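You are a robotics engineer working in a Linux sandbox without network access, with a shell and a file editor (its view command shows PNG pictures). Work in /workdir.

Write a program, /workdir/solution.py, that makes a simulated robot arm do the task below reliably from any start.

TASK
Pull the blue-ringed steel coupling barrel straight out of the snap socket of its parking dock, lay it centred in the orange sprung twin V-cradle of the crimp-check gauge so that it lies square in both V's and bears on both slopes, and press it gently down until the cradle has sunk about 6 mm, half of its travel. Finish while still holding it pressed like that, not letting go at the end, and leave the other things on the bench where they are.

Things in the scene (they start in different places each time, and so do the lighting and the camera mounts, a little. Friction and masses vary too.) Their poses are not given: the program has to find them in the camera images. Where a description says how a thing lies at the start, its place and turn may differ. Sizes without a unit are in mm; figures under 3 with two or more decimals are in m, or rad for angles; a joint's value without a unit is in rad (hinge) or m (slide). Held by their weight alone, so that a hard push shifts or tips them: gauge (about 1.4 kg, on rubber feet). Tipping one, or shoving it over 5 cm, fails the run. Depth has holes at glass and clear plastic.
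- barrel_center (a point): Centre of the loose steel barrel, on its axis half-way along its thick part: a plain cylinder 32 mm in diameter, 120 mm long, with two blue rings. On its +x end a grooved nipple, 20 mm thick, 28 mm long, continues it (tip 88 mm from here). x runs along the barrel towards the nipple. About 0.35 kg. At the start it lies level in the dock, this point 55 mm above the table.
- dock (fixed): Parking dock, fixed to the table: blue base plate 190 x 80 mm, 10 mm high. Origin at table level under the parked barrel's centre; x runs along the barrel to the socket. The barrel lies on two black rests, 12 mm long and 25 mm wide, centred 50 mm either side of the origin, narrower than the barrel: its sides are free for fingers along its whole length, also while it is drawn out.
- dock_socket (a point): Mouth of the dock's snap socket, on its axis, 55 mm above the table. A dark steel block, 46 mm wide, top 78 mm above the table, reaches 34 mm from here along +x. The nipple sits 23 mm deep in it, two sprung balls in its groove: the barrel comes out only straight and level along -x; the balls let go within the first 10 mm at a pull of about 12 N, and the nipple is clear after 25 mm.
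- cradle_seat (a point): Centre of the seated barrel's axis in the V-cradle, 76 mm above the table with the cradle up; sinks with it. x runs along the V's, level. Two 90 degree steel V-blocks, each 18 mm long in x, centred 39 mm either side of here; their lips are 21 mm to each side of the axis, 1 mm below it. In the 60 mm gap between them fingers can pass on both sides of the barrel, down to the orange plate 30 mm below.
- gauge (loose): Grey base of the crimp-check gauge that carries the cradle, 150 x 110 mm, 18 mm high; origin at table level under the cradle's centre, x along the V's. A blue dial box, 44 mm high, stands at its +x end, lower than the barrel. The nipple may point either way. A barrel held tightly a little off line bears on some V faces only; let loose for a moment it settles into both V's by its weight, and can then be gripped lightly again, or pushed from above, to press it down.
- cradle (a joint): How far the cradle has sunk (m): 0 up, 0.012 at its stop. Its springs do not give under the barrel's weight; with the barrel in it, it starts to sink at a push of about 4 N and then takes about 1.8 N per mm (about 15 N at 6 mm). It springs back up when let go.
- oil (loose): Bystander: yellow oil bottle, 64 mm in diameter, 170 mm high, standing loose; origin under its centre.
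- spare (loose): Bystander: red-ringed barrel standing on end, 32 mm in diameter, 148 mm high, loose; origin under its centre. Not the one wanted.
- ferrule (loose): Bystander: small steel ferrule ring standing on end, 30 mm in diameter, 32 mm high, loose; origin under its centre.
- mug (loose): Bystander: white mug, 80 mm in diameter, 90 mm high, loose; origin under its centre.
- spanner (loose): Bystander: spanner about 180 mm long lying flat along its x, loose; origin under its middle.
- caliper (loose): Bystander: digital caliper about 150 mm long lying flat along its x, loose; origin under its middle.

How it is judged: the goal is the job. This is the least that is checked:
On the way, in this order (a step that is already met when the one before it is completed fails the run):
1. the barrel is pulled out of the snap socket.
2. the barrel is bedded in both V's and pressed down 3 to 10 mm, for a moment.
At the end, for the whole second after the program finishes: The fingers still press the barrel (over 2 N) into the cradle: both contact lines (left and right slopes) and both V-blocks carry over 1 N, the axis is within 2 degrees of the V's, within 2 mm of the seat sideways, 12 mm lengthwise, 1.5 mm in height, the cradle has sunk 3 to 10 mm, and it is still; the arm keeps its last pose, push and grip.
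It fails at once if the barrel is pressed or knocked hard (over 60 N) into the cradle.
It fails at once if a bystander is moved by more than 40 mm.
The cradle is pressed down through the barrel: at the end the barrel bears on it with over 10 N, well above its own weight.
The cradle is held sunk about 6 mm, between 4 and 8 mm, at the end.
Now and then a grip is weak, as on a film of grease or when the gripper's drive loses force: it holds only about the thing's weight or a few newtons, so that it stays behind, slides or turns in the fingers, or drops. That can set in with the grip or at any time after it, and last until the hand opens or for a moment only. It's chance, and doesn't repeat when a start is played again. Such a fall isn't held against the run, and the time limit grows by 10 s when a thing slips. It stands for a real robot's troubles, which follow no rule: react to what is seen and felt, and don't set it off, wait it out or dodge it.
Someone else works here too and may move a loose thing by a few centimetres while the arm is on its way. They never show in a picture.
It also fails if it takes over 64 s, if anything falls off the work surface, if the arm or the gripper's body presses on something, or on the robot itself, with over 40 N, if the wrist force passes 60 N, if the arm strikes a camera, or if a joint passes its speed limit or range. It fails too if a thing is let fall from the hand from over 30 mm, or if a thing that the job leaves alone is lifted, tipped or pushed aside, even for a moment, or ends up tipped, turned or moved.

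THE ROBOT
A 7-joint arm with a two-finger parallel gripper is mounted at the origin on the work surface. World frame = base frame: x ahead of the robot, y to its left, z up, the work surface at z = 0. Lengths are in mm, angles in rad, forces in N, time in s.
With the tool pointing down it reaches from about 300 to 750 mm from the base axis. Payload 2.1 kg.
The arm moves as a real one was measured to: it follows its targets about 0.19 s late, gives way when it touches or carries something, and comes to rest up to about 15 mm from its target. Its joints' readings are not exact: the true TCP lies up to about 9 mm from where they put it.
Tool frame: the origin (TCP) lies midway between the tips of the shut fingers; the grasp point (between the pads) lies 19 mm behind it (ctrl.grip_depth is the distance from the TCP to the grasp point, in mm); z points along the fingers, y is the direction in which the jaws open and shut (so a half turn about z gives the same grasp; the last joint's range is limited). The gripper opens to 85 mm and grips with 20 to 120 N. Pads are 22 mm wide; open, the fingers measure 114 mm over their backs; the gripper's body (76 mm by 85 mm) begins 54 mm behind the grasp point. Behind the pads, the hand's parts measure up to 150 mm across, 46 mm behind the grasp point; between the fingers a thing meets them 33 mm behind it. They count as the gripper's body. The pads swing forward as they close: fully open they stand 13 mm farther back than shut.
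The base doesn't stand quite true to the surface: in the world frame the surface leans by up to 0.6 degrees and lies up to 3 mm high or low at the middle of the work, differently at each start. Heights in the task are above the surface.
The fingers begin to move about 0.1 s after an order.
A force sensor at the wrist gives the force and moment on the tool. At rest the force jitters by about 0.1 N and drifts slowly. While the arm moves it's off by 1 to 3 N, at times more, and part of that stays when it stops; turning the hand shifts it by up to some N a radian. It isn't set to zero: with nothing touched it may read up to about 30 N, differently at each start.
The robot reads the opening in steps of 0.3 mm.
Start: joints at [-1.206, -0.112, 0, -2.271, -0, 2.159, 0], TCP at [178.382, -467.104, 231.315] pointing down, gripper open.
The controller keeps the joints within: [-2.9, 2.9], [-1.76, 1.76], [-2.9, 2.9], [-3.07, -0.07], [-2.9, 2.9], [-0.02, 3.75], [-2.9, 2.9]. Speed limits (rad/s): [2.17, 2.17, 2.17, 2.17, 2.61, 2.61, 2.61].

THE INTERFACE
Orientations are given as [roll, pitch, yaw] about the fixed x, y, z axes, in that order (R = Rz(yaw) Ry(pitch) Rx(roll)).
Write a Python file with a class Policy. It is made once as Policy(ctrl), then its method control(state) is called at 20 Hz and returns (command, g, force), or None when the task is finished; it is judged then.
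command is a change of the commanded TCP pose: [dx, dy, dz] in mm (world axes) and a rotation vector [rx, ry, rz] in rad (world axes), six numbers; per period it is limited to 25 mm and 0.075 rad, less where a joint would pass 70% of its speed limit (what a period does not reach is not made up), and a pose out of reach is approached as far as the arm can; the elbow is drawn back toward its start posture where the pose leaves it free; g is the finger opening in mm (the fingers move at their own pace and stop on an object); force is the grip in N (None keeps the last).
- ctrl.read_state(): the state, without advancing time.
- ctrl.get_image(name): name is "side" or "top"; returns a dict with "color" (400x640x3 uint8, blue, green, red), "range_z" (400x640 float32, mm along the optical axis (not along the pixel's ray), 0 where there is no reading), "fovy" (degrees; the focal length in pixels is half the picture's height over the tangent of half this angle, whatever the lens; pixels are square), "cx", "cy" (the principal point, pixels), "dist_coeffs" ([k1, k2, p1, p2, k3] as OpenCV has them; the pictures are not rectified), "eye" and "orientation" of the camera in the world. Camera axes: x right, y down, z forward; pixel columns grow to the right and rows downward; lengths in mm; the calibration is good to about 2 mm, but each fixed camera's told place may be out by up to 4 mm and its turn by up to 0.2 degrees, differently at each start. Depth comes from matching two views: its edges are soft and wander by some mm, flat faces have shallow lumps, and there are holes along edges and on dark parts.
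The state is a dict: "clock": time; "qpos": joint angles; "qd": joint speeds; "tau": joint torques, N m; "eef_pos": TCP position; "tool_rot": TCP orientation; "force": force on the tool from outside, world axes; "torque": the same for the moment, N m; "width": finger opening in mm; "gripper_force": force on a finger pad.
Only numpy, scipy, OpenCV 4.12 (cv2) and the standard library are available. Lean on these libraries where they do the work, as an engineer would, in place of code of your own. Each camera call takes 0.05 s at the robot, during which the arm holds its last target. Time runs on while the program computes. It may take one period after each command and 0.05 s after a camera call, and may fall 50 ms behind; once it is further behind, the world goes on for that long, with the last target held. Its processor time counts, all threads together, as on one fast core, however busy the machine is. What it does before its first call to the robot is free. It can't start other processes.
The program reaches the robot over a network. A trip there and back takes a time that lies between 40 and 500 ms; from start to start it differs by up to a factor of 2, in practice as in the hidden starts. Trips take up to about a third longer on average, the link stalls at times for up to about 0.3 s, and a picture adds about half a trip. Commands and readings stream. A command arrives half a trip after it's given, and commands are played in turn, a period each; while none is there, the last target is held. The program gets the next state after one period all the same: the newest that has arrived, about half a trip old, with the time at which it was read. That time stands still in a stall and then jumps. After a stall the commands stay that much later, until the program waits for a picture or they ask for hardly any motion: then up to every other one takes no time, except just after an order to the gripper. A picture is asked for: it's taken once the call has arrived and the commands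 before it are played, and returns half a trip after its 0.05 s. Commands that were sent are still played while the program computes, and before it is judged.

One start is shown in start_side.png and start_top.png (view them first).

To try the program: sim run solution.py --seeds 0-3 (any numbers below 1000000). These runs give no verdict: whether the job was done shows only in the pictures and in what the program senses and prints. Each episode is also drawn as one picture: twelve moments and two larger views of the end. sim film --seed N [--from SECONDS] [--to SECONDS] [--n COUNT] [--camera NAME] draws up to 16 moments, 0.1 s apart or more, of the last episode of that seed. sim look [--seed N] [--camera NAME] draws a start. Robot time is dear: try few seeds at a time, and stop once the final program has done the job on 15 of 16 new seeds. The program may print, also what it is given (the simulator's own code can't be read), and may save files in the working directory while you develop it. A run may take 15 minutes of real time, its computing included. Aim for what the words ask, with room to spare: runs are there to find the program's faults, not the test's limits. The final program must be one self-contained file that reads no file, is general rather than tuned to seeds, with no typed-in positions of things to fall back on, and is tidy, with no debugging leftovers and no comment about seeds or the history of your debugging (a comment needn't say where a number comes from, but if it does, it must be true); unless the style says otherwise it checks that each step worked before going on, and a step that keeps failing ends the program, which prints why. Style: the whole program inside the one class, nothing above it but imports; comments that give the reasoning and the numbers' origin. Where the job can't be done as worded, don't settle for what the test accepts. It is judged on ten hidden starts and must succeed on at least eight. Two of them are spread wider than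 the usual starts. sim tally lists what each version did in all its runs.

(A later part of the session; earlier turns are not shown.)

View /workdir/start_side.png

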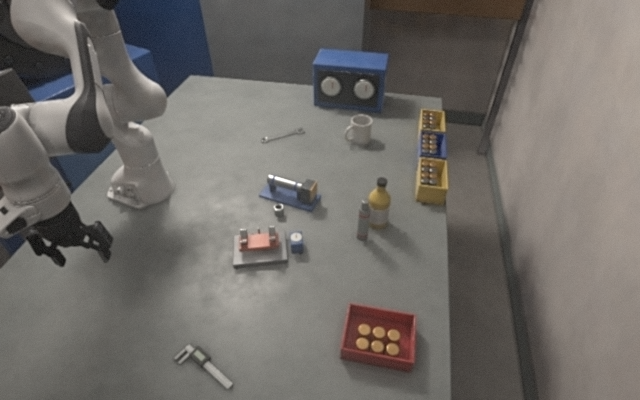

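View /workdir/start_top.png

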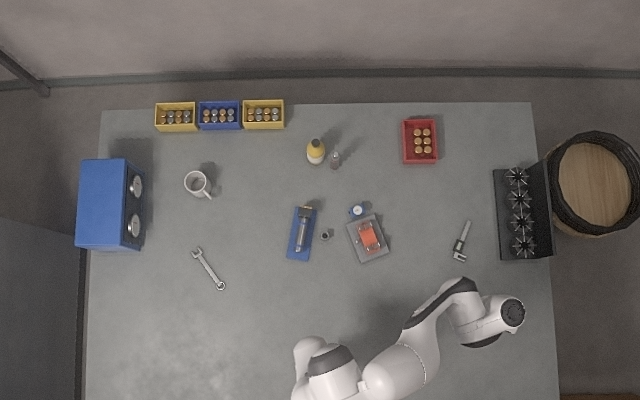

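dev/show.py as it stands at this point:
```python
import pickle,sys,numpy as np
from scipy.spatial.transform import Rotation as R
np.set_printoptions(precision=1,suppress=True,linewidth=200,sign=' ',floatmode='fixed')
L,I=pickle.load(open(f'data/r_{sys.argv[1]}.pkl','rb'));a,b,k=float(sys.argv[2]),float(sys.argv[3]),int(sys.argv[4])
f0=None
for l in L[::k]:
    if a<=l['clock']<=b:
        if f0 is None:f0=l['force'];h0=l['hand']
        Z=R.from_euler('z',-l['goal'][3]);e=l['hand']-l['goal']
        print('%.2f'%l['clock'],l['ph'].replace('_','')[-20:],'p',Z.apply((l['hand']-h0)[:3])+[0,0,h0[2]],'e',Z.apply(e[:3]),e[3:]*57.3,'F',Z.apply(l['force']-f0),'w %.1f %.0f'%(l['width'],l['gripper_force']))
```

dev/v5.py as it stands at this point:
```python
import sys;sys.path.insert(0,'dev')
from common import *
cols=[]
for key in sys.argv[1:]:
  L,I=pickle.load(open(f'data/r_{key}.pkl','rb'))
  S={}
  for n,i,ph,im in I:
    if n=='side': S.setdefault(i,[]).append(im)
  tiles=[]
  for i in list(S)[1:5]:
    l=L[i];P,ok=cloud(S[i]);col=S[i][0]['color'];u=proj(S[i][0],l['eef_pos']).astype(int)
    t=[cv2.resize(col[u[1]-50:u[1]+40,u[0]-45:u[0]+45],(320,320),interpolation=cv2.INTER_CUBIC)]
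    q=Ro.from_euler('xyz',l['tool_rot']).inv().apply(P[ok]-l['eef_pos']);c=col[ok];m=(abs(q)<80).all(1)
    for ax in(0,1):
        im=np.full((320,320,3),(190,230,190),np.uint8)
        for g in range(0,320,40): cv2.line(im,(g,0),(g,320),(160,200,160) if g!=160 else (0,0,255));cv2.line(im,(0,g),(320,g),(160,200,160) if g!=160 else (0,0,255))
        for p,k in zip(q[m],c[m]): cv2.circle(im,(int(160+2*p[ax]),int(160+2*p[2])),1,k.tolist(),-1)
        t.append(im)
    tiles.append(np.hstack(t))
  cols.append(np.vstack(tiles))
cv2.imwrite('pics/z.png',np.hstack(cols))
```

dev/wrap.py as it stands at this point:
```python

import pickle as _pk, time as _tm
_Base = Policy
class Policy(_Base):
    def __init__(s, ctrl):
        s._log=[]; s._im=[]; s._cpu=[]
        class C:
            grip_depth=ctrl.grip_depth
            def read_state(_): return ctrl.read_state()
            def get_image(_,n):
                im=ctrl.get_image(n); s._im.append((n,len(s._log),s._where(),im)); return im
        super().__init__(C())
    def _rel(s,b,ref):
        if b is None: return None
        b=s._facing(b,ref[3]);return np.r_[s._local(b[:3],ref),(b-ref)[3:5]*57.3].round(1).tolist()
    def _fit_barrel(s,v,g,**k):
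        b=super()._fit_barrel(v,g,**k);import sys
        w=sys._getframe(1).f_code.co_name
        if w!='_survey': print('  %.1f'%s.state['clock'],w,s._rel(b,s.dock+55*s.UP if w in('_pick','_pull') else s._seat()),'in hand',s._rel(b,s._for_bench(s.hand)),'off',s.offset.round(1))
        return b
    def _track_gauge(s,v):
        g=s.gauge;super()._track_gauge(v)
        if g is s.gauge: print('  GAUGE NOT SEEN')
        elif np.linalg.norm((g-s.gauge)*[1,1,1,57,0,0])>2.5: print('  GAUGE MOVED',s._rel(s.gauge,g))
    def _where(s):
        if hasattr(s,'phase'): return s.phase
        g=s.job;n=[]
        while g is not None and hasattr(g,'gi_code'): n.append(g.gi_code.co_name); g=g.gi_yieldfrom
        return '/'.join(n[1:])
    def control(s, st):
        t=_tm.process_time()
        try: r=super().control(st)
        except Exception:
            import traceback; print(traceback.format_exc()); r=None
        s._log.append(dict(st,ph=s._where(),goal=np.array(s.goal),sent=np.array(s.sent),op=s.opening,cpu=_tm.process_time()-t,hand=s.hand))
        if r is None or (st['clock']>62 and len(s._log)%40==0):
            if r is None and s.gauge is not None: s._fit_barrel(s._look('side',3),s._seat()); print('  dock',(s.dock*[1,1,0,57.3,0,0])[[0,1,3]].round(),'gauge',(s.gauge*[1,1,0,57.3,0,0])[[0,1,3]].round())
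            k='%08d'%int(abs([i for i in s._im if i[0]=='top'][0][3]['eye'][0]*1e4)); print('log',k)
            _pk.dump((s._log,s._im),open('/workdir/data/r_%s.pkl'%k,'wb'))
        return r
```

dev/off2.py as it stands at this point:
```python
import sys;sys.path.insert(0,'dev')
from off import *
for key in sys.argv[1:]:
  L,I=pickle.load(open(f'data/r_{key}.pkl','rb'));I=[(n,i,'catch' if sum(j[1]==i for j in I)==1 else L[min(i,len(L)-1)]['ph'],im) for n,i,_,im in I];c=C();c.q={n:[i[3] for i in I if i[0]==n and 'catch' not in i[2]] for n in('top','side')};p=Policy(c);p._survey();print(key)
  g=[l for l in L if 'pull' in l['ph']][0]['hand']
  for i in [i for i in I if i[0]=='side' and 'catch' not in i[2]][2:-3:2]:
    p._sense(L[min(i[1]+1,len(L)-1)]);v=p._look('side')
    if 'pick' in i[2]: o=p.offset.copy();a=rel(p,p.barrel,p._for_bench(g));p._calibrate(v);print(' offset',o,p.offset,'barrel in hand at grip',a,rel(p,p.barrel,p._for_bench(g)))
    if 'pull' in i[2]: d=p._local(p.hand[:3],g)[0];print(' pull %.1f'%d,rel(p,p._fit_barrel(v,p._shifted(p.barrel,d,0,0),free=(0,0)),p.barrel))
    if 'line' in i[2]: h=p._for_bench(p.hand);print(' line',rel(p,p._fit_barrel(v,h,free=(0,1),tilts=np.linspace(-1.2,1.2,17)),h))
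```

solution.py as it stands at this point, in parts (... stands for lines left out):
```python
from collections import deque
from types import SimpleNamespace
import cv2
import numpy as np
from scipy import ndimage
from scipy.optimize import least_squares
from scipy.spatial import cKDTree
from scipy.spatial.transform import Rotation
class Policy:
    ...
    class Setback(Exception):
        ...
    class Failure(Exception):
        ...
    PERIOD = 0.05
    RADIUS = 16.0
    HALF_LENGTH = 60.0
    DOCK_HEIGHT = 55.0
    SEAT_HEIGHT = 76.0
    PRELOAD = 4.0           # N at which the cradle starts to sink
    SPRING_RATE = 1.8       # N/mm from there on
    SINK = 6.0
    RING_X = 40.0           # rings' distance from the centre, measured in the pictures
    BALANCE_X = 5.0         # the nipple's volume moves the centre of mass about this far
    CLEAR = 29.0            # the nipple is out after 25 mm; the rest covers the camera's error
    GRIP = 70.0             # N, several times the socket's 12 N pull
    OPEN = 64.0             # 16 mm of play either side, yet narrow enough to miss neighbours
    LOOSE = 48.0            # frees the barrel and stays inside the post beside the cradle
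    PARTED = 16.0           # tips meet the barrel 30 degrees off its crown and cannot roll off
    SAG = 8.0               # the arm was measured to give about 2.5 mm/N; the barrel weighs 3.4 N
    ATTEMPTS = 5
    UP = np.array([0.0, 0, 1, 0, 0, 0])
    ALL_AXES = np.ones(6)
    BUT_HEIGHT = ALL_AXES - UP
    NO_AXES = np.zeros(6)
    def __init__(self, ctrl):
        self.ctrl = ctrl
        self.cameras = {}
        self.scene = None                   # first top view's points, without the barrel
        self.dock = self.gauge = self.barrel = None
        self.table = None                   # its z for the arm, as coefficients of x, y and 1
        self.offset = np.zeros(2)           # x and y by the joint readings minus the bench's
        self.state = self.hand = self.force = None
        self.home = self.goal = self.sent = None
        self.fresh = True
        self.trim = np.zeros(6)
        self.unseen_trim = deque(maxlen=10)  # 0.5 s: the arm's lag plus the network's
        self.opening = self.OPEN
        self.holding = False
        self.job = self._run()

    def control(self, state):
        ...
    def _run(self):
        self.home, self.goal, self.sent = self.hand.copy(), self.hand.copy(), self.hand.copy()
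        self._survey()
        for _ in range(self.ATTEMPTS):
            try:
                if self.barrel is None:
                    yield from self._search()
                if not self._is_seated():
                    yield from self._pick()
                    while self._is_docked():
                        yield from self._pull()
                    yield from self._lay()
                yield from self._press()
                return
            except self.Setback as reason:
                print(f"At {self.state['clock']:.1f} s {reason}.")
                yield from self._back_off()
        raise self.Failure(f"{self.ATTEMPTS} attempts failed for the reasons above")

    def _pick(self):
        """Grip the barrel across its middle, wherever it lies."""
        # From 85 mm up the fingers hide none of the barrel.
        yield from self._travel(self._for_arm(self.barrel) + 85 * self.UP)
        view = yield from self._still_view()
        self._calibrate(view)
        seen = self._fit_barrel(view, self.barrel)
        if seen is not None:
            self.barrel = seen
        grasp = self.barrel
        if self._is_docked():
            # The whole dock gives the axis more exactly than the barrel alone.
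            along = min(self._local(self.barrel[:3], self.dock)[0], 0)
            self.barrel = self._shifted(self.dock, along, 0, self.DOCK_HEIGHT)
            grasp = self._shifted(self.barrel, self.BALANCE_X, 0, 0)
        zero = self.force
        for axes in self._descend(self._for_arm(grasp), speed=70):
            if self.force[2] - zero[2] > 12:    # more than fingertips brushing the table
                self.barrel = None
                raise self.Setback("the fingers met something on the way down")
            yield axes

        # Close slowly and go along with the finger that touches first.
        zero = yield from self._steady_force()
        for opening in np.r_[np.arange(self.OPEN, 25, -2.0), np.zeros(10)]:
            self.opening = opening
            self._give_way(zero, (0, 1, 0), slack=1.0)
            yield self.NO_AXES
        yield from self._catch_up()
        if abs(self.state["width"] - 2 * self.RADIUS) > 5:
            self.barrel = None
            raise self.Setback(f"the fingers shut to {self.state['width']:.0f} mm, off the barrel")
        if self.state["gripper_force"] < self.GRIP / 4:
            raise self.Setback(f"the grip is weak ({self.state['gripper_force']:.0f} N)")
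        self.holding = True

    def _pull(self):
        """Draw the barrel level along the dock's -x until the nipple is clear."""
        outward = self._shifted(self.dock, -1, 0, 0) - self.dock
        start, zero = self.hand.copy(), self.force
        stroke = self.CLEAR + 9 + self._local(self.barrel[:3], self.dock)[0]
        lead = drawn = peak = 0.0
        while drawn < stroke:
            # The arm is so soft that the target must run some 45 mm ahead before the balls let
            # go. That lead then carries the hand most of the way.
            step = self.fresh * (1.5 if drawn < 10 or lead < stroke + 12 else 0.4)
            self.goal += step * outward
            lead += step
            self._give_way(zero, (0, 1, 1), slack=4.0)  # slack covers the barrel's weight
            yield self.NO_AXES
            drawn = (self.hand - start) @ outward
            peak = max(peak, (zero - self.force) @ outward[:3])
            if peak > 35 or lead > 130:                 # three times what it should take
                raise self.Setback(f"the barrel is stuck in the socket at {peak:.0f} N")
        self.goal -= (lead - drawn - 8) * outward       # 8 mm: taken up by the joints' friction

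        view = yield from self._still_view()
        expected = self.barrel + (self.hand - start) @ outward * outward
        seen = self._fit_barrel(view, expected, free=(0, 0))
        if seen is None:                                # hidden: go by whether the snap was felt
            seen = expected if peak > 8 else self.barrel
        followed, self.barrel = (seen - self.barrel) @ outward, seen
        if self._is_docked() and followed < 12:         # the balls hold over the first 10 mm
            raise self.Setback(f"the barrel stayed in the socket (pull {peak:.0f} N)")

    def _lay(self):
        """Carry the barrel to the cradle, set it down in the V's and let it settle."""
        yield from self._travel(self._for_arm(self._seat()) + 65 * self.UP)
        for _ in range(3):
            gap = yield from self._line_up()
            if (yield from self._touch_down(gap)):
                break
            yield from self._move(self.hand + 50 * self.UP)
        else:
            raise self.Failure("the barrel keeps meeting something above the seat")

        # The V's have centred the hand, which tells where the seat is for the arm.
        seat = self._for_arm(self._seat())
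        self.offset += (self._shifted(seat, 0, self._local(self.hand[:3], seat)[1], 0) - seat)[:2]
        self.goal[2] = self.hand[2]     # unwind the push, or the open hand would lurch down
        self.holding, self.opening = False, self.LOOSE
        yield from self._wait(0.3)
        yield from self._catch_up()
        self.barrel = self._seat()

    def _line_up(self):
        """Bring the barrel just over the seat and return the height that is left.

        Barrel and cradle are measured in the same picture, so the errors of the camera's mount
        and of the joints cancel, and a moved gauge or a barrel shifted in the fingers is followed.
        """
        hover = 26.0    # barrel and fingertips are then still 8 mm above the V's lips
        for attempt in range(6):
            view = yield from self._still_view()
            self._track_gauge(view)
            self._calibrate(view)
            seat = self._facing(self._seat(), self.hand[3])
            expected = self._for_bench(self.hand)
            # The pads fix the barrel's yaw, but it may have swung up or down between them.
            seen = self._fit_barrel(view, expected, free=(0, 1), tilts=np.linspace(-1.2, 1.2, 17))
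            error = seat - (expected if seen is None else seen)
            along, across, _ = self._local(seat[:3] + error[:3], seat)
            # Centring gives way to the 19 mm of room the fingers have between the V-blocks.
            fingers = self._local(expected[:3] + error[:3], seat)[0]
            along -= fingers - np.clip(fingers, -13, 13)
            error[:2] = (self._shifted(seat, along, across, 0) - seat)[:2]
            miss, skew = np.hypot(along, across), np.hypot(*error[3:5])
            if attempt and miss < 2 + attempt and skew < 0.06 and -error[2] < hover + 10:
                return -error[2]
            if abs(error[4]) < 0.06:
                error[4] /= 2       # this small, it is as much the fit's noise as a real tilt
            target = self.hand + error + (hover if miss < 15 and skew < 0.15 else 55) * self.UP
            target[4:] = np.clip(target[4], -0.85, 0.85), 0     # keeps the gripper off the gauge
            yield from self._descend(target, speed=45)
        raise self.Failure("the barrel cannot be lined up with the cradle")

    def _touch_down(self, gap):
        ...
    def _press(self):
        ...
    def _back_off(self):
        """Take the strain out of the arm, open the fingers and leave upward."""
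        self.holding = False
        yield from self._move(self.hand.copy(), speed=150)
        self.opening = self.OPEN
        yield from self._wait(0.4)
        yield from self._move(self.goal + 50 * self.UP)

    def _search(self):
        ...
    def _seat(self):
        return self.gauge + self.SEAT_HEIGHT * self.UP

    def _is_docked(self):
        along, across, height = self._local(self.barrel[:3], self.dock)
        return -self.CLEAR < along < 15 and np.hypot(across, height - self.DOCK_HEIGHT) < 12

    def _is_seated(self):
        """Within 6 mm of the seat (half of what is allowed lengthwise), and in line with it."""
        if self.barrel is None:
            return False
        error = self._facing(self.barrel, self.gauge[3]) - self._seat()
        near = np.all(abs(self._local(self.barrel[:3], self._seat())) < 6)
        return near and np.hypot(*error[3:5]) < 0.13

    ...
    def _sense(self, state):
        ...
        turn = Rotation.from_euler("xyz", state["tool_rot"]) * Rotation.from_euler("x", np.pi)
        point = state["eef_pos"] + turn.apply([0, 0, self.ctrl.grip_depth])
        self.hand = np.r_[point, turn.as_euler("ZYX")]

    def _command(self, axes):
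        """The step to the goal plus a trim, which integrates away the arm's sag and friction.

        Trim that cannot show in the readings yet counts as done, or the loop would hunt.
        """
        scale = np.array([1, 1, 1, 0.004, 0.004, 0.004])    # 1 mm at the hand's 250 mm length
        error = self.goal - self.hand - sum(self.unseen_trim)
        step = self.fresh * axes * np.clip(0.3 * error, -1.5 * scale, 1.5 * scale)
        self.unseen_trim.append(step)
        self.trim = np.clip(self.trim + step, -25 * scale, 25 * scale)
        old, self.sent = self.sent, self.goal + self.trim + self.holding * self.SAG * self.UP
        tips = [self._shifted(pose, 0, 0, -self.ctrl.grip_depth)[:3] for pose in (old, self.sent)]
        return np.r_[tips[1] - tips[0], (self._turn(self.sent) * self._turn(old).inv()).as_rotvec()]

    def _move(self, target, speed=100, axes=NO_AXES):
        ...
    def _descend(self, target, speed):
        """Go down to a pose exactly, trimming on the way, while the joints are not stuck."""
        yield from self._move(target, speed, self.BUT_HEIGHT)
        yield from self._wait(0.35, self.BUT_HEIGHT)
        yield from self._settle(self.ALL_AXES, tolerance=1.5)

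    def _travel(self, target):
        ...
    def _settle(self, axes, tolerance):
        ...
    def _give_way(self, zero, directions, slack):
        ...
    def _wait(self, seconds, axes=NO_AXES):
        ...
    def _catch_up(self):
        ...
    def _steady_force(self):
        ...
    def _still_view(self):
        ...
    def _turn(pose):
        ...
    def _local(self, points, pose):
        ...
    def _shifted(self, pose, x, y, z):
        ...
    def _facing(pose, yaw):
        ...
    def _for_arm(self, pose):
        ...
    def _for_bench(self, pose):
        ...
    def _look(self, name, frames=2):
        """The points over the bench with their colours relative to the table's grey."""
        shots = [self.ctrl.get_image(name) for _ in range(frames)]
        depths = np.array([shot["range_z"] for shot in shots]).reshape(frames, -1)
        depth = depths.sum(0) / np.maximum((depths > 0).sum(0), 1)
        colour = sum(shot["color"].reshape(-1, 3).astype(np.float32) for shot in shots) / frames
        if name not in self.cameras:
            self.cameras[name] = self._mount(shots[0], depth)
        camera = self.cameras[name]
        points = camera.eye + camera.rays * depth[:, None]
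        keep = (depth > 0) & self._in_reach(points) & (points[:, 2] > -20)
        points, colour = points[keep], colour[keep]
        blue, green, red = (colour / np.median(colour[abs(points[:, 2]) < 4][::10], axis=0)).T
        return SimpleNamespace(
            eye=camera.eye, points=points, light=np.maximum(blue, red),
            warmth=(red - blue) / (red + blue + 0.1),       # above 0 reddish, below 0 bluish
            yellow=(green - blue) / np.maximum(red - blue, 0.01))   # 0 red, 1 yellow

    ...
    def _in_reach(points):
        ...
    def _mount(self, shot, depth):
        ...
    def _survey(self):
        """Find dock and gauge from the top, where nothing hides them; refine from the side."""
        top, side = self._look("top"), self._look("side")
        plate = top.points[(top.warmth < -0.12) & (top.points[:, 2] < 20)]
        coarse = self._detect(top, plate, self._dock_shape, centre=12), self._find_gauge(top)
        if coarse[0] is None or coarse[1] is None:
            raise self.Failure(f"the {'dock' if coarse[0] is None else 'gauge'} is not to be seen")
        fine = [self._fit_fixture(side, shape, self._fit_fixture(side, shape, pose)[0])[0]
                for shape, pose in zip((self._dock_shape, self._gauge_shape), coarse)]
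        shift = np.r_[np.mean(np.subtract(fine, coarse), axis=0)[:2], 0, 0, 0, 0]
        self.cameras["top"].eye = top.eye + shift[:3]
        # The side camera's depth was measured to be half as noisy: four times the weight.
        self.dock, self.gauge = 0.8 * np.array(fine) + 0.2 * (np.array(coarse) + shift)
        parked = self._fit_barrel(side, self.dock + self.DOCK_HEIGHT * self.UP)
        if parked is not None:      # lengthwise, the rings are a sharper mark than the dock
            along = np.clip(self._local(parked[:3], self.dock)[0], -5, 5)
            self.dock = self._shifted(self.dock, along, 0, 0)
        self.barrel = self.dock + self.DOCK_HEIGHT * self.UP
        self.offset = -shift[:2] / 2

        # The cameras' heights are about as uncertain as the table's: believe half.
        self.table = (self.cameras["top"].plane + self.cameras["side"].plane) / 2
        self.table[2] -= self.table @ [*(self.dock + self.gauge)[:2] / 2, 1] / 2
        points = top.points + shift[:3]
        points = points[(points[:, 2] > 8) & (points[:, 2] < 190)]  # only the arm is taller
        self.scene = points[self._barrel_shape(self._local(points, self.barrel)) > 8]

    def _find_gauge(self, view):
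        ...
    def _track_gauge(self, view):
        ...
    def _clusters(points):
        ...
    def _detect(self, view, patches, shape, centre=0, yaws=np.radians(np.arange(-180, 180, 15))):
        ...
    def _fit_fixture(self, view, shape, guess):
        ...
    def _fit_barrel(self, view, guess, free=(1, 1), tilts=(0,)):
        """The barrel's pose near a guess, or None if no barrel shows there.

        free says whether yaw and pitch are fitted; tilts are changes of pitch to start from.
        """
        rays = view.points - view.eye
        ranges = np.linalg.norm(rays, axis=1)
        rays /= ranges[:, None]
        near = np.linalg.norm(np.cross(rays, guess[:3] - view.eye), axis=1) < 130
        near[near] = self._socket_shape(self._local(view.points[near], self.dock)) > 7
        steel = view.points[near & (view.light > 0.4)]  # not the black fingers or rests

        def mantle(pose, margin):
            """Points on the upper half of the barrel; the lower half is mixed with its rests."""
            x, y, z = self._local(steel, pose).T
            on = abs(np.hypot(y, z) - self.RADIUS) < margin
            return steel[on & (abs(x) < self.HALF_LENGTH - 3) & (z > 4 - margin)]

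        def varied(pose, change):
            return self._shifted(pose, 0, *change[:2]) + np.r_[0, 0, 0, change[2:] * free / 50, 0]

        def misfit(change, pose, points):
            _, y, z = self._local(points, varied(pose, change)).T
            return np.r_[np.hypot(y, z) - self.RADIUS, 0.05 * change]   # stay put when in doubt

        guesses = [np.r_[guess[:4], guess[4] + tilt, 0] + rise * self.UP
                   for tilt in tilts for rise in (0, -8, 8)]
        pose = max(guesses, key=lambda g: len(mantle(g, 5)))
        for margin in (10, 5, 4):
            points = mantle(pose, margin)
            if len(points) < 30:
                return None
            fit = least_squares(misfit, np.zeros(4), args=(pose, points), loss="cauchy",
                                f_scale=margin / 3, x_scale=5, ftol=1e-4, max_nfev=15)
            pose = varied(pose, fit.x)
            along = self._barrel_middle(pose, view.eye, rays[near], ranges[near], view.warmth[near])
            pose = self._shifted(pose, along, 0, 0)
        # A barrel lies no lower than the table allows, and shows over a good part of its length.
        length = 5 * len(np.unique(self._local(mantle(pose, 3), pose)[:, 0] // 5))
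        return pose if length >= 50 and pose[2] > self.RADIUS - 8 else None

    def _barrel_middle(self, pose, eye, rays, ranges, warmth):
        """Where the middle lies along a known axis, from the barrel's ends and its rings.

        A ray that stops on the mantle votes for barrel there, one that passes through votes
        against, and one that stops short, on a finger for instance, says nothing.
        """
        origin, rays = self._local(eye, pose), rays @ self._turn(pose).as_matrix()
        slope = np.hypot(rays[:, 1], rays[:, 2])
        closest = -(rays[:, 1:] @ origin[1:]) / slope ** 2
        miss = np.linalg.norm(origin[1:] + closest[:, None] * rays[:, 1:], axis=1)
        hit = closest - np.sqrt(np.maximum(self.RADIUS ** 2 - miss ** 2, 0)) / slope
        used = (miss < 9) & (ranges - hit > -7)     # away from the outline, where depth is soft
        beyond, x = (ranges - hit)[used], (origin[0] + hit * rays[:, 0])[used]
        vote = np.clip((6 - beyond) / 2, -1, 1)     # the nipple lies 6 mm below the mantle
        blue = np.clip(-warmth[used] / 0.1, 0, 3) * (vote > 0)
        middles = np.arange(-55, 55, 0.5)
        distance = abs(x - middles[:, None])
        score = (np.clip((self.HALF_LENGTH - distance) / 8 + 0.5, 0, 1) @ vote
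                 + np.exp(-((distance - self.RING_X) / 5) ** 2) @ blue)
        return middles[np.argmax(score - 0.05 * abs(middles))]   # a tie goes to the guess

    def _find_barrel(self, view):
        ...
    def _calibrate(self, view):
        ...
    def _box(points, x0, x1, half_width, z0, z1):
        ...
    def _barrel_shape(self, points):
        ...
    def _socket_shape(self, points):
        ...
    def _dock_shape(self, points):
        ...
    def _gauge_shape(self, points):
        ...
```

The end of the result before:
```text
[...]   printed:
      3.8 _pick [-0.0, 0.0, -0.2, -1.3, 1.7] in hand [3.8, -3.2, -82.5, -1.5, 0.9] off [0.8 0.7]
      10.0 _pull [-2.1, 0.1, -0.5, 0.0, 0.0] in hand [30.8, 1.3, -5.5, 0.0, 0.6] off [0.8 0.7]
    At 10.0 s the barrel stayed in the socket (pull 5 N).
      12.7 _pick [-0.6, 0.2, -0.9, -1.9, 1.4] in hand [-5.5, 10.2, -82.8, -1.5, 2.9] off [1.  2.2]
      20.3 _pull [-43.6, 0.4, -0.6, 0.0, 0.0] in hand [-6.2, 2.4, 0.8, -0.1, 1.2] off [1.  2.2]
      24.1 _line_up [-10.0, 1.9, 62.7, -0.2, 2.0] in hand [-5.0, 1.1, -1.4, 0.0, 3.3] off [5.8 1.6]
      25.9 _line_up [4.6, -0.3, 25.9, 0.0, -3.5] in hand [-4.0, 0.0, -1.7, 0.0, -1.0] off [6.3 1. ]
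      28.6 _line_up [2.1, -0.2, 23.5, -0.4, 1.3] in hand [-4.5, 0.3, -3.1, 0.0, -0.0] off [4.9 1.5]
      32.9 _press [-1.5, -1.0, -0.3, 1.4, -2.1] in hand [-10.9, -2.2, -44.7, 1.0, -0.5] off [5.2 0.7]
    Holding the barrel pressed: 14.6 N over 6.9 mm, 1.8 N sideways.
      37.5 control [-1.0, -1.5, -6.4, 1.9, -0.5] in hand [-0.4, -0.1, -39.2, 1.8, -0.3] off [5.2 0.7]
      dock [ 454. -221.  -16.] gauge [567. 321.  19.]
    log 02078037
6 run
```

```bash
cd /workdir; python3 dev/show.py 02300542 14.5 24 4; sed -i 's/for i in list(S)\[1:5\]:/for i in [i for i in S if i<len(L) and "line" in L[i]["ph"]][:4]:/' dev/v5.py; python3 dev/v5.py 02300542 02253425
```

View /workdir/pics/z.png

```text
14.57 lay/travel/move p [   0.0    0.0  142.1] e [-29.9  99.9  -1.6] [-2.5  0.4 -0.7] F [ 0.0  0.0  0.0] w 30.4 70
14.77 lay/travel/move p [ 14.5 -63.5 145.4] e [-26.3  70.0   1.7] [-2.2  0.0 -0.1] F [ 0.3 -0.8 -0.8] w 30.4 70
14.97 lay/travel/wait p [  30.8 -112.1  147.1] e [-12.5  29.2   3.4] [-1.7 -0.7  0.1] F [-0.1 -0.1 -0.7] w 30.4 70
15.18 ineup/stillview/wait p [  40.9 -135.8  144.9] e [-2.3  5.6  1.2] [-1.3 -0.9 -0.1] F [-0.1 -0.1 -1.3] w 30.4 70
15.38 lay/lineup/stillview p [  43.6 -138.0  143.1] e [ 0.4  3.3 -0.6] [-1.2 -0.9 -0.2] F [-0.1  0.3 -0.5] w 30.4 70
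15.93 /lineup/descend/move p [  44.2 -135.1  142.9] e [ 6.3  8.2  4.0] [-0.9  2.8 -0.0] F [-0.3  0.3 -0.3] w 30.4 70
16.12 /lineup/descend/move p [  44.9 -137.2  141.9] e [ 14.1   8.7   9.5] [-0.6  7.3 -0.0] F [ 0.2  1.3 -0.3] w 30.4 70
16.32 /lineup/descend/wait p [  43.6 -145.4  133.4] e [ 13.1   0.6   1.4] [-0.3  4.2 -0.2] F [ 0.6  0.3 -0.6] w 30.4 70
16.52 /lineup/descend/wait p [  31.3 -149.4  124.5] e [ 0.8 -3.3 -7.5] [-0.3 -0.1 -0.0] F [-0.5 -0.1 -1.5] w 30.4 70
16.73 ineup/descend/settle p [  21.0 -144.9  124.7] e [-9.4  1.2 -7.4] [-0.2 -1.3  0.3] F [-1.2  0.6 -1.4] w 30.4 70
16.93 ineup/descend/settle p [  23.3 -141.8  128.4] e [-7.2  4.2 -3.6] [ 0.1 -1.7  0.4] F [-0.7  0.8 -0.7] w 30.4 70
17.12 ineup/descend/settle p [  28.2 -143.7  133.5] e [-2.3  2.3  1.5] [-0.1 -1.8  0.5] F [-0.6  0.3 -0.3] w 30.4 70
17.32 ineup/descend/settle p [  29.0 -145.8  134.3] e [-1.5  0.2  2.3] [-0.4 -1.9  0.5] F [-0.2  0.6 -0.4] w 30.4 70
17.52 ineup/descend/settle p [  26.2 -143.8  132.8] e [-4.3  2.3  0.8] [-0.2 -1.1  0.7] F [-0.8  1.2 -1.0] w 30.4 70
17.73 ineup/descend/settle p [  26.8 -142.4  134.2] e [-3.7  3.7  2.2] [ 0.2 -0.5  0.7] F [-0.0  1.2 -0.8] w 30.4 70
17.93 ineup/descend/settle p [  28.9 -144.7  135.5] e [-1.6  1.3  3.5] [ 0.3 -0.7  0.5] F [-0.4  0.8 -0.5] w 30.4 70
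18.12 ineup/stillview/wait p [  28.1 -146.5  133.5] e [-2.4 -0.5  1.5] [ 0.4 -0.4  0.3] F [ 0.2  0.6 -0.4] w 30.4 70
18.75 /lineup/descend/move p [  29.9 -145.0  131.7] e [-0.6  1.0 -0.0] [ 0.4 -0.1  0.2] F [-0.5  0.3 -0.6] w 30.4 70
18.95 /lineup/descend/move p [  29.9 -145.1  131.6] e [-0.5  0.7  7.6] [ 0.4  0.1  0.2] F [-0.4  0.5 -0.6] w 30.4 70
19.15 /lineup/descend/move p [  29.4 -145.7  130.2] e [-1.0 -0.3 19.2] [ 0.2  0.4  0.2] F [-0.1  0.6 -0.2] w 30.4 70
19.35 /lineup/descend/move p [  26.9 -145.5  122.2] e [-3.4 -0.3 20.9] [ 0.1  1.3  0.2] F [-0.7  0.7  0.2] w 30.4 70
19.55 /lineup/descend/wait p [  29.1 -144.9  110.3] e [-1.2  0.3 10.3] [ 0.3  1.1 -0.0] F [-0.4  1.0 -0.9] w 30.4 70
19.75 /lineup/descend/wait p [  31.6 -145.5  101.2] e [ 1.3 -0.4  1.2] [ 0.3  0.6 -0.2] F [-0.6  0.5 -1.2] w 30.4 70
19.95 ineup/descend/settle p [  31.5 -146.5   99.7] e [ 1.2 -1.4 -0.3] [ 0.1  0.6 -0.2] F [-0.7  0.8 -0.7] w 30.4 70
20.14 ineup/stillview/wait p [  31.6 -146.0   99.7] e [ 1.3 -0.9 -0.3] [ 0.2  0.6 -0.2] F [-0.6  1.1 -0.6] w 30.4 70
20.35 lay/lineup/stillview p [  32.5 -145.2   99.7] e [ 2.2 -0.1 -0.3] [ 0.2  0.2 -0.2] F [-0.3  0.7 -0.5] w 30.4 70
20.90 /lineup/descend/move p [  32.1 -145.5   99.4] e [-6.2  0.5 -1.8] [ 0.1 -2.1 -0.1] F [-0.3  0.7 -0.5] w 30.4 70
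21.10 /lineup/descend/move p [  32.0 -145.2   99.6] e [-14.3   1.6  -2.9] [-0.1 -4.1 -0.1] F [-1.8  0.7 -0.5] w 30.4 70
21.30 /lineup/descend/wait p [  40.2 -144.5  104.2] e [-6.2  2.3  1.7] [-0.1 -1.0  0.3] F [-0.5  0.9 -0.2] w 30.4 70
21.50 ineup/descend/settle p [  56.7 -146.7  107.1] e [ 10.4   0.1   4.6] [-0.0  0.3  0.2] F [ 0.1  0.7 -0.2] w 30.4 70
21.70 ineup/descend/settle p [  56.0 -147.3  102.8] e [ 9.7 -0.5  0.4] [-0.1  0.7  0.1] F [-0.1  0.4  0.0] w 30.4 70
21.89 ineup/descend/settle p [  51.0 -146.1   99.0] e [ 4.7  0.7 -3.5] [-0.1  1.2  0.2] F [-0.9  0.7 -0.8] w 30.4 70
22.09 ineup/descend/settle p [  50.2 -146.8   98.4] e [ 3.9  0.0 -4.1] [-0.1  1.3  0.2] F [ 0.1  0.7 -0.7] w 30.4 70
22.30 ineup/descend/settle p [  52.4 -147.9  100.1] e [ 6.1 -1.1 -2.4] [-0.0  0.7  0.0] F [ 0.3  0.7 -0.8] w 30.4 70
22.50 ineup/descend/settle p [  50.4 -146.9  100.3] e [ 4.1 -0.1 -2.2] [-0.0  0.4  0.1] F [-0.4  0.8 -0.8] w 30.4 70
22.70 ineup/descend/settle p [  48.0 -146.3  100.1] e [ 1.7  0.5 -2.4] [ 0.0  0.5  0.1] F [-0.2  0.6 -0.8] w 30.4 70
22.90 ineup/descend/settle p [  48.7 -147.3  101.6] e [ 2.3 -0.5 -0.9] [ 0.0  0.4  0.0] F [ 0.2  0.5 -0.7] w 30.4 70
23.10 ineup/stillview/wait p [  48.5 -147.3  102.7] e [ 2.2 -0.5  0.2] [-0.0  0.1  0.0] F [-0.2  0.6 -0.4] w 30.4 70
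23.66 ouchdown/steadyforce p [  45.7 -146.2  101.5] e [-0.6  0.6 -1.0] [-0.0  0.3  0.1] F [-0.5  0.2 -0.6] w 30.4 70
23.86 lay/touchdown p [  45.7 -146.2  101.5] e [-0.6  0.6  1.0] [-0.0  0.3  0.1] F [-0.5  0.3 -0.5] w 30.4 70
```

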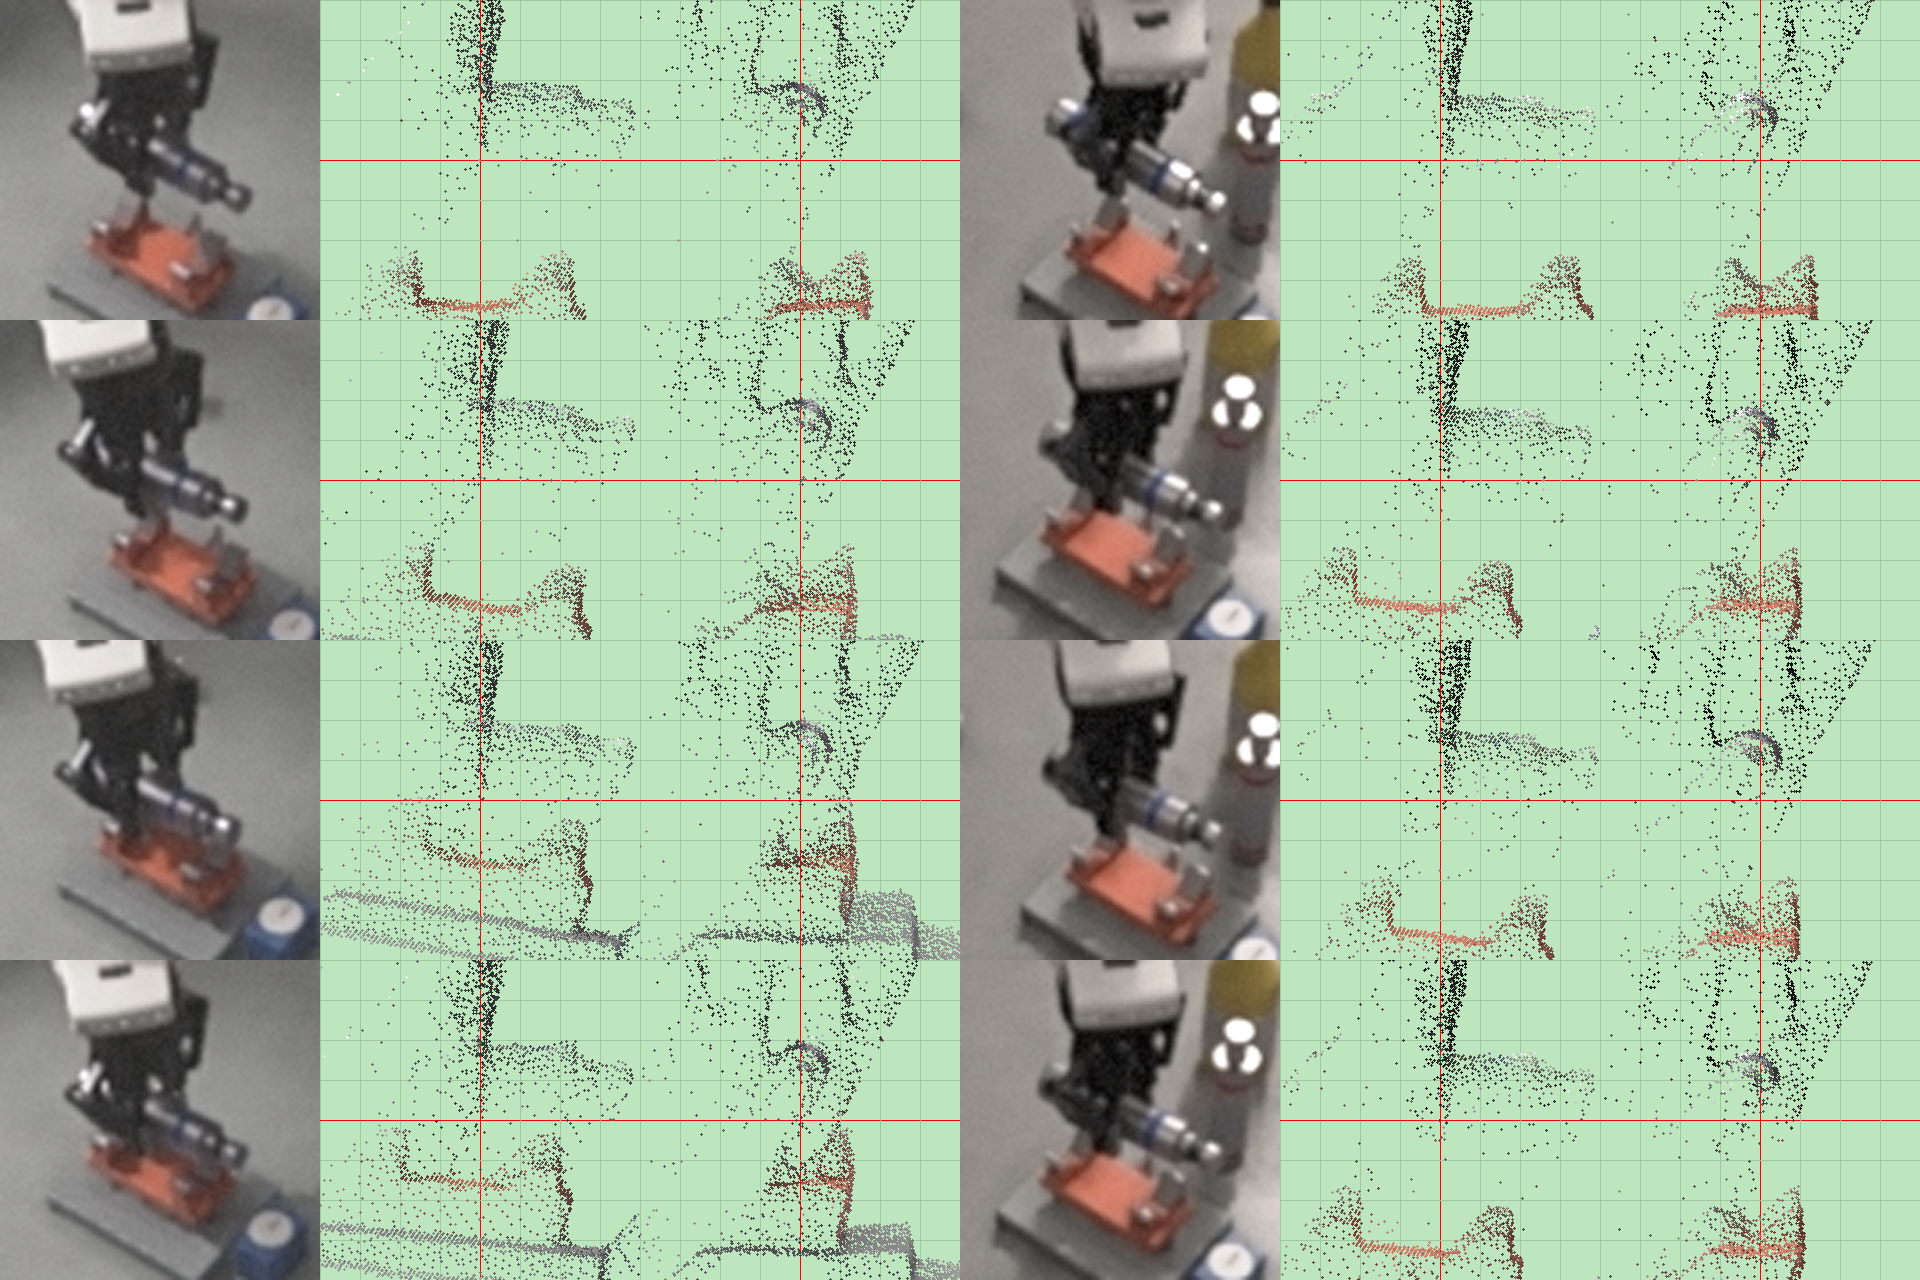

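```bash
cd /workdir; python3 - <<'E'
s=open('solution.py').read()
def r(a,b):
    global s
    assert s.count(a)==1,a
    s=s.replace(a,b)
# vision
r("""        steel = view.points[near & (view.light > 0.4)]  # not the black fingers or rests
""","""        at_hand = self._local(view.points[near], self._for_bench(self.hand))
        steel = view.points[near][self._box(at_hand, -11, 11, 75, -20, 60) > 4]     # not fingers
""")
r("eye=camera.eye, points=points, light=np.maximum(blue, red),","eye=camera.eye, points=points,")
r("""        steel = view.points[near][self._box(at_hand, -11, 11, 75, -20, 60) > 4]     # not fingers

        def mantle(pose, margin):
            \"\"\"Points on the upper half of the barrel; the lower half is mixed with its rests.\"\"\"
            x, y, z = self._local(steel, pose).T
            on = abs(np.hypot(y, z) - self.RADIUS) < margin
            return steel[on & (abs(x) < self.HALF_LENGTH - 3) & (z > 4 - margin)]
""","""        steel = view.points[near][self._box(at_hand, -11, 11, 75, -20, 60) > 4]     # not fingers

        def mantle(pose, margin):
            \"\"\"Points on the upper half of the barrel; the lower half is mixed with its rests.\"\"\"
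            x, y, z = self._local(steel, pose).T
            on = abs(np.hypot(y, z) - self.RADIUS) < margin
            return steel[on & (abs(x) < self.HALF_LENGTH - 1.5 * margin) & (z > 4 - margin)]
""")
r("length >= 50 and","length >= 30 and")
r("if len(points) < 30:\n                return None","if len(points) < 25:\n                return None")
r("""            expected = self._for_bench(self.hand)
            # The pads fix the barrel's yaw, but it may have swung up or down between them.
            seen = self._fit_barrel(view, expected, free=(0, 1), tilts=np.linspace(-1.2, 1.2, 17))
            error = seat - (expected if seen is None else seen)
""","""            error = seat - self._held_barrel(view)
""")
r("self._local(expected[:3] + error[:3], seat)[0]","self._local(self._for_bench(self.hand)[:3] + error[:3], seat)[0]")
r("""            if abs(error[4]) < 0.06:
                error[4] /= 2       # this small, it is as much the fit's noise as a real tilt
""","")
r("skew < 0.06 and -error","skew < 0.1 and -error")
r('''    def _barrel_middle(''','''    def _held_barrel(self, view):
        """The barrel's pose in the hand. The pads fix its yaw, but it may have swung in them.

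        With half of it hidden, the fitted pitch was seen to be out by up to 10 degrees, so it is
        taken as level unless it clearly is not. If it is all hidden, it is taken to be as gripped.
        """
        guess = self._for_bench(self.hand) * [1, 1, 1, 1, 0, 0]
        swung = self._fit_barrel(view, guess, free=(0, 1), tilts=np.linspace(-1.2, 1.2, 17))
        if swung is not None and abs(swung[4]) > 0.21:
            return swung
        level = self._fit_barrel(view, guess, free=(0, 0))
        return guess if level is None else level

    def _barrel_middle(''')
# survey order: table and offset are needed by the barrel fit
a=s.index("        parked = self._fit_barrel");b=s.index("        self.offset = -shift")
blk=s[a:b];s=s[:a]+s[b:]
r("        points = top.points + shift[:3]\n","\n"+blk+"        points = top.points + shift[:3]\n")
r("        self.offset = -shift[:2] / 2\n\n","        self.offset = -shift[:2] / 2\n")
# trim
r("        self.unseen_trim = deque(maxlen=10)  # 0.5 s: the arm's lag plus the network's\n",
  "        self.recent = deque(maxlen=8)       # goals and trims of 0.4 s, the lag that was measured\n")
r("""        Trim that cannot show in the readings yet counts as done, or the loop would hunt.
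""","""        The readings are late, so they are compared with the goal of their time, and trim that
        cannot show in them yet counts as done. Otherwise the loop would hunt.
""")
r("""        error = self.goal - self.hand - sum(self.unseen_trim)
        step = self.fresh * axes * np.clip(0.3 * error, -1.5 * scale, 1.5 * scale)
        self.unseen_trim.append(step)
""","""        self.recent.append((self.goal.copy(), self.trim))
        goal_then, trim_then = self.recent[0]
        error = goal_then - self.hand - (self.trim - trim_then)
        step = self.fresh * axes * np.clip(0.2 * error, -scale, scale)
""")
r("self.holding * self.SAG * self.UP","self.lift * self.UP")
r("        self.holding = False\n        self.job","        self.holding = False\n        self.lift = 0.0                     # offsets the sag while the barrel is carried\n        self.job")
r("""        yield from self._travel(self._for_arm(self._seat()) + 65""","""        self.lift = self.SAG
        yield from self._travel(self._for_arm(self._seat()) + 65""")
r("self.holding, self.opening = False, self.LOOSE","self.holding, self.lift, self.opening = False, 0.0, self.LOOSE")
r('''        """Take the strain out of the arm, open the fingers and leave upward."""
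        self.holding = False
''','''        """Take the strain out of the arm, open, and leave upward unless a new grip will do."""
        self.holding, self.lift = False, 0.0
''')
r("""        yield from self._move(self.goal + 50 * self.UP)

""","""        if not self._is_astride():
            yield from self._move(self.goal + 50 * self.UP)

""")
r('''    def _pick(self):
        """Grip the barrel across its middle, wherever it lies."""
        # From 85 mm up the fingers hide none of the barrel.
''','''    def _approach(self):
        """Stop 85 mm over the barrel, where the fingers hide none of it, and look at both."""
''')
r("""            self.barrel = seen
        grasp = self.barrel
""",'''            self.barrel = seen

    def _pick(self):
        """Grip the barrel across its middle, wherever it lies."""
        grasp = self.barrel
''')
r("""                    yield from self._pick()
""","""                    if not self._is_astride():
                        yield from self._approach()
                    yield from self._pick()
""")
r('''    def _is_seated(self):''','''    def _is_astride(self):
        """The fingers stand either side of the docked barrel and can slide along it."""
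        if self.barrel is None or not self._is_docked():
            return False
        place = self._local(self._for_bench(self.hand)[:3], self.barrel)
        return np.all(abs(place) < [self.HALF_LENGTH + 20, 10, 15])

    def _is_seated(self):''')
r("np.arange(self.OPEN, 25, -2.0)","np.arange(self.LOOSE + 4, 25, -2.0)")
r("""            step = self.fresh * (1.5 if drawn < 10 or lead < stroke + 12 else 0.4)
""","""            rate = 3.0 if lead < 24 else 1.2 if drawn < 10 or lead < stroke + 12 else 0.4
            step = self.fresh * rate
""")
s=s.replace("_descend","_reach").replace("Go down to a pose exactly","Go to a pose exactly")
open('solution.py','w').write(s)
w=open('dev/wrap.py').read().replace("in('_pick','_pull')","in('_approach','_pull')")
open('dev/wrap.py','w').write(w)
o=open('dev/off2.py').read().replace("p=Policy(c);p._survey()","p=Policy(c);p._sense(L[0]);p._survey()").replace("h=p._for_bench(p.hand);print(' line',","p._calibrate(v);h=p._for_bench(p.hand);print(' line',rel(p,p._fit_barrel(v,h,free=(0,0)),h),")
o+="    if 'press' in i[2]: p._track_gauge(v);print(' press',rel(p,p._fit_barrel(v,p._seat()),p._seat()))\n"
o=o.replace("print(' offset',o,p.offset,'barrel in hand at grip',a,","print(' grip',")
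open('dev/off2.py','w').write(o)
E
python3 dev/off2.py $(ls data | grep ^r_ | cut -c3-10)
```

```text
02078037
 grip [-6.1  1.8 -1.4 -0.2  0.1]
 pull -39.0 [-2.  -0.4 -0.9  0.   0. ]
 grip [-6.3  3.4 -1.4 -0.2  0.1]
 pull -43.7 [-44.2  -0.4  -1.3   0.    0. ]
 line [-6.   1.3 -1.6  0.   0. ] [-5.   0.9 -1.6  0.   3.2]
 line [-4.  -0.2 -2.   0.   0. ] [-3.5 -0.  -1.7  0.  -1.2]
 line [-4.   0.5 -3.1  0.   0. ] [-4.5  0.5 -3.1  0.  -0.1]
 press [-1.5 -1.3 -0.5  1.8 -2.5]
02239418
 grip [-5.4  1.8 -1.6 -0.2 -0. ]
 pull -39.2 [-1.2 -0.1 -0.2  0.   0. ]
 grip [-3.9  0.7 -1.6 -0.2 -0. ]
 pull -38.7 [-1.2  0.2 -0.6  0.   0. ]
 grip [-5.   0.8 -1.6 -0.2 -0. ]
 pull -43.8 [-45.8  -0.4   0.    0.    0. ]
 line [-7.  -1.2 -4.2  0.   0. ] [-6.1 -1.9 -0.5  0.   5.7]
 line [-5.7  0.3 -4.4  0.   0. ] [-5.3  0.1 -2.9  0.   2.6]
 line [-5.3 -0.8 -2.8  0.   0. ] [-4.7 -1.5 -0.8  0.   4.5]
 line [-0.3 -0.9 -5.3  0.   0. ] [ 0.6 -1.1 -5.7  0.  -0.2]
 press [ 0.5 -2.  -1.8  0.6  0.1]
02253425
 grip [-4.5 -0.5  1.2  0.4  0.1]
 pull -51.3 [-53.3  -1.6  -0.1   0.    0. ]
 line [-15.    6.3  -1.3   0.    0. ] [-14.5   6.2   0.3   0.    2.8]
 line [-20.   12.8   0.1   0.    0. ] [-0.9 13.7  9.7  0.  20.9]
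 line [-16.5   4.5   0.5   0.    0. ] [-2.3  5.2  9.2  0.  18.2]
 line [-15.5   7.6   0.2   0.    0. ] [ 7.3  8.2  5.8  0.  16.7]
 line [-12.    9.    0.5   0.    0. ] [-11.3   9.2   1.6   0.    1.6]
 press [-2.  -1.1  0.8 -1.   0.8]
02280735
 grip [-4.3  6.4  0.3 -0.4  0.1]
 pull -45.8 [-43.8   0.9   0.7   0.    0. ]
 line [ 9.  -0.2 -1.4  0.   0. ] [10.4 -0.4 -0.2  0.   3.3]
 line [ 9.  -2.  -1.7  0.   0. ] [ 9.4 -2.1 -1.3  0.   0.8]
 line [10.  -3.2 -1.   0.   0. ] [10.9 -3.1 -0.2  0.   1.7]
 press [-0.5 -1.2 -0.6 -1.4  0.4]
02300542
 grip [-8.6  0.1  1.7  1.   0.5]
 pull -50.6 [-45.6   0.4  -1.7   0.    0. ]
 line [-6.5  5.8  0.7  0.   0. ] [-5.1  5.7  2.5  0.   3. ]
 line [-8.   3.   1.6  0.   0. ] [ 2.   2.4  7.1  0.  13.5]
 line [-4.5  3.5 -0.1  0.   0. ] [-4.3  3.4  0.5  0.   1.1]
 line [-4.5  3.8  0.9  0.   0. ] [-4.5  3.8  0.7  0.  -0.4]
 press [-4.1 -1.2  0.5  1.3  1. ]
02337000
 grip [-6.7 -2.1 -3.1  0.6  0.5]
 pull -46.3 [-46.8   0.2  -0.8   0.    0. ]
 line [-6.9  0.6 -2.8  0.   0. ] [-7.   1.  -2.4  0.  -0.9]
 line [-5.8 -0.  -2.9  0.   0. ] [-5.8  0.  -2.8  0.  -0.3]
 press [-1.  -2.2 -0.5  0.1  2.4]
02341679
 grip [-14.1  -0.5   1.5  -0.    0.1]
 pull -49.3 [-49.3   0.1  -0.6   0.    0. ]
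 line [-14.5   3.2   0.2   0.    0. ] [-14.5   3.2   0.1   0.    0.3]
 line [-15.5   2.3  -1.6   0.    0. ] [-15.5   2.4  -1.6   0.    0.4]
 line [-15.    2.2  -1.8   0.    0. ] [-15.5   2.2  -1.8   0.    0.3]
 press [-2.5 -1.5  0.2 -0.8  0.3]
02685388
 grip [-8.4  0.8 -0.7  0.1  0.8]
 pull -48.1 [-45.6  -1.5  -0.6   0.    0. ]
 line [-12.1   2.   -3.1   0.    0. ] [-10.1   2.1   0.3   0.    5. ]
 line [-11.5   0.9  -1.9   0.    0. ] [-10.2   0.1   2.9   0.    7.7]
 press [ 1.   0.2  1.2  2.  -0.2]
```

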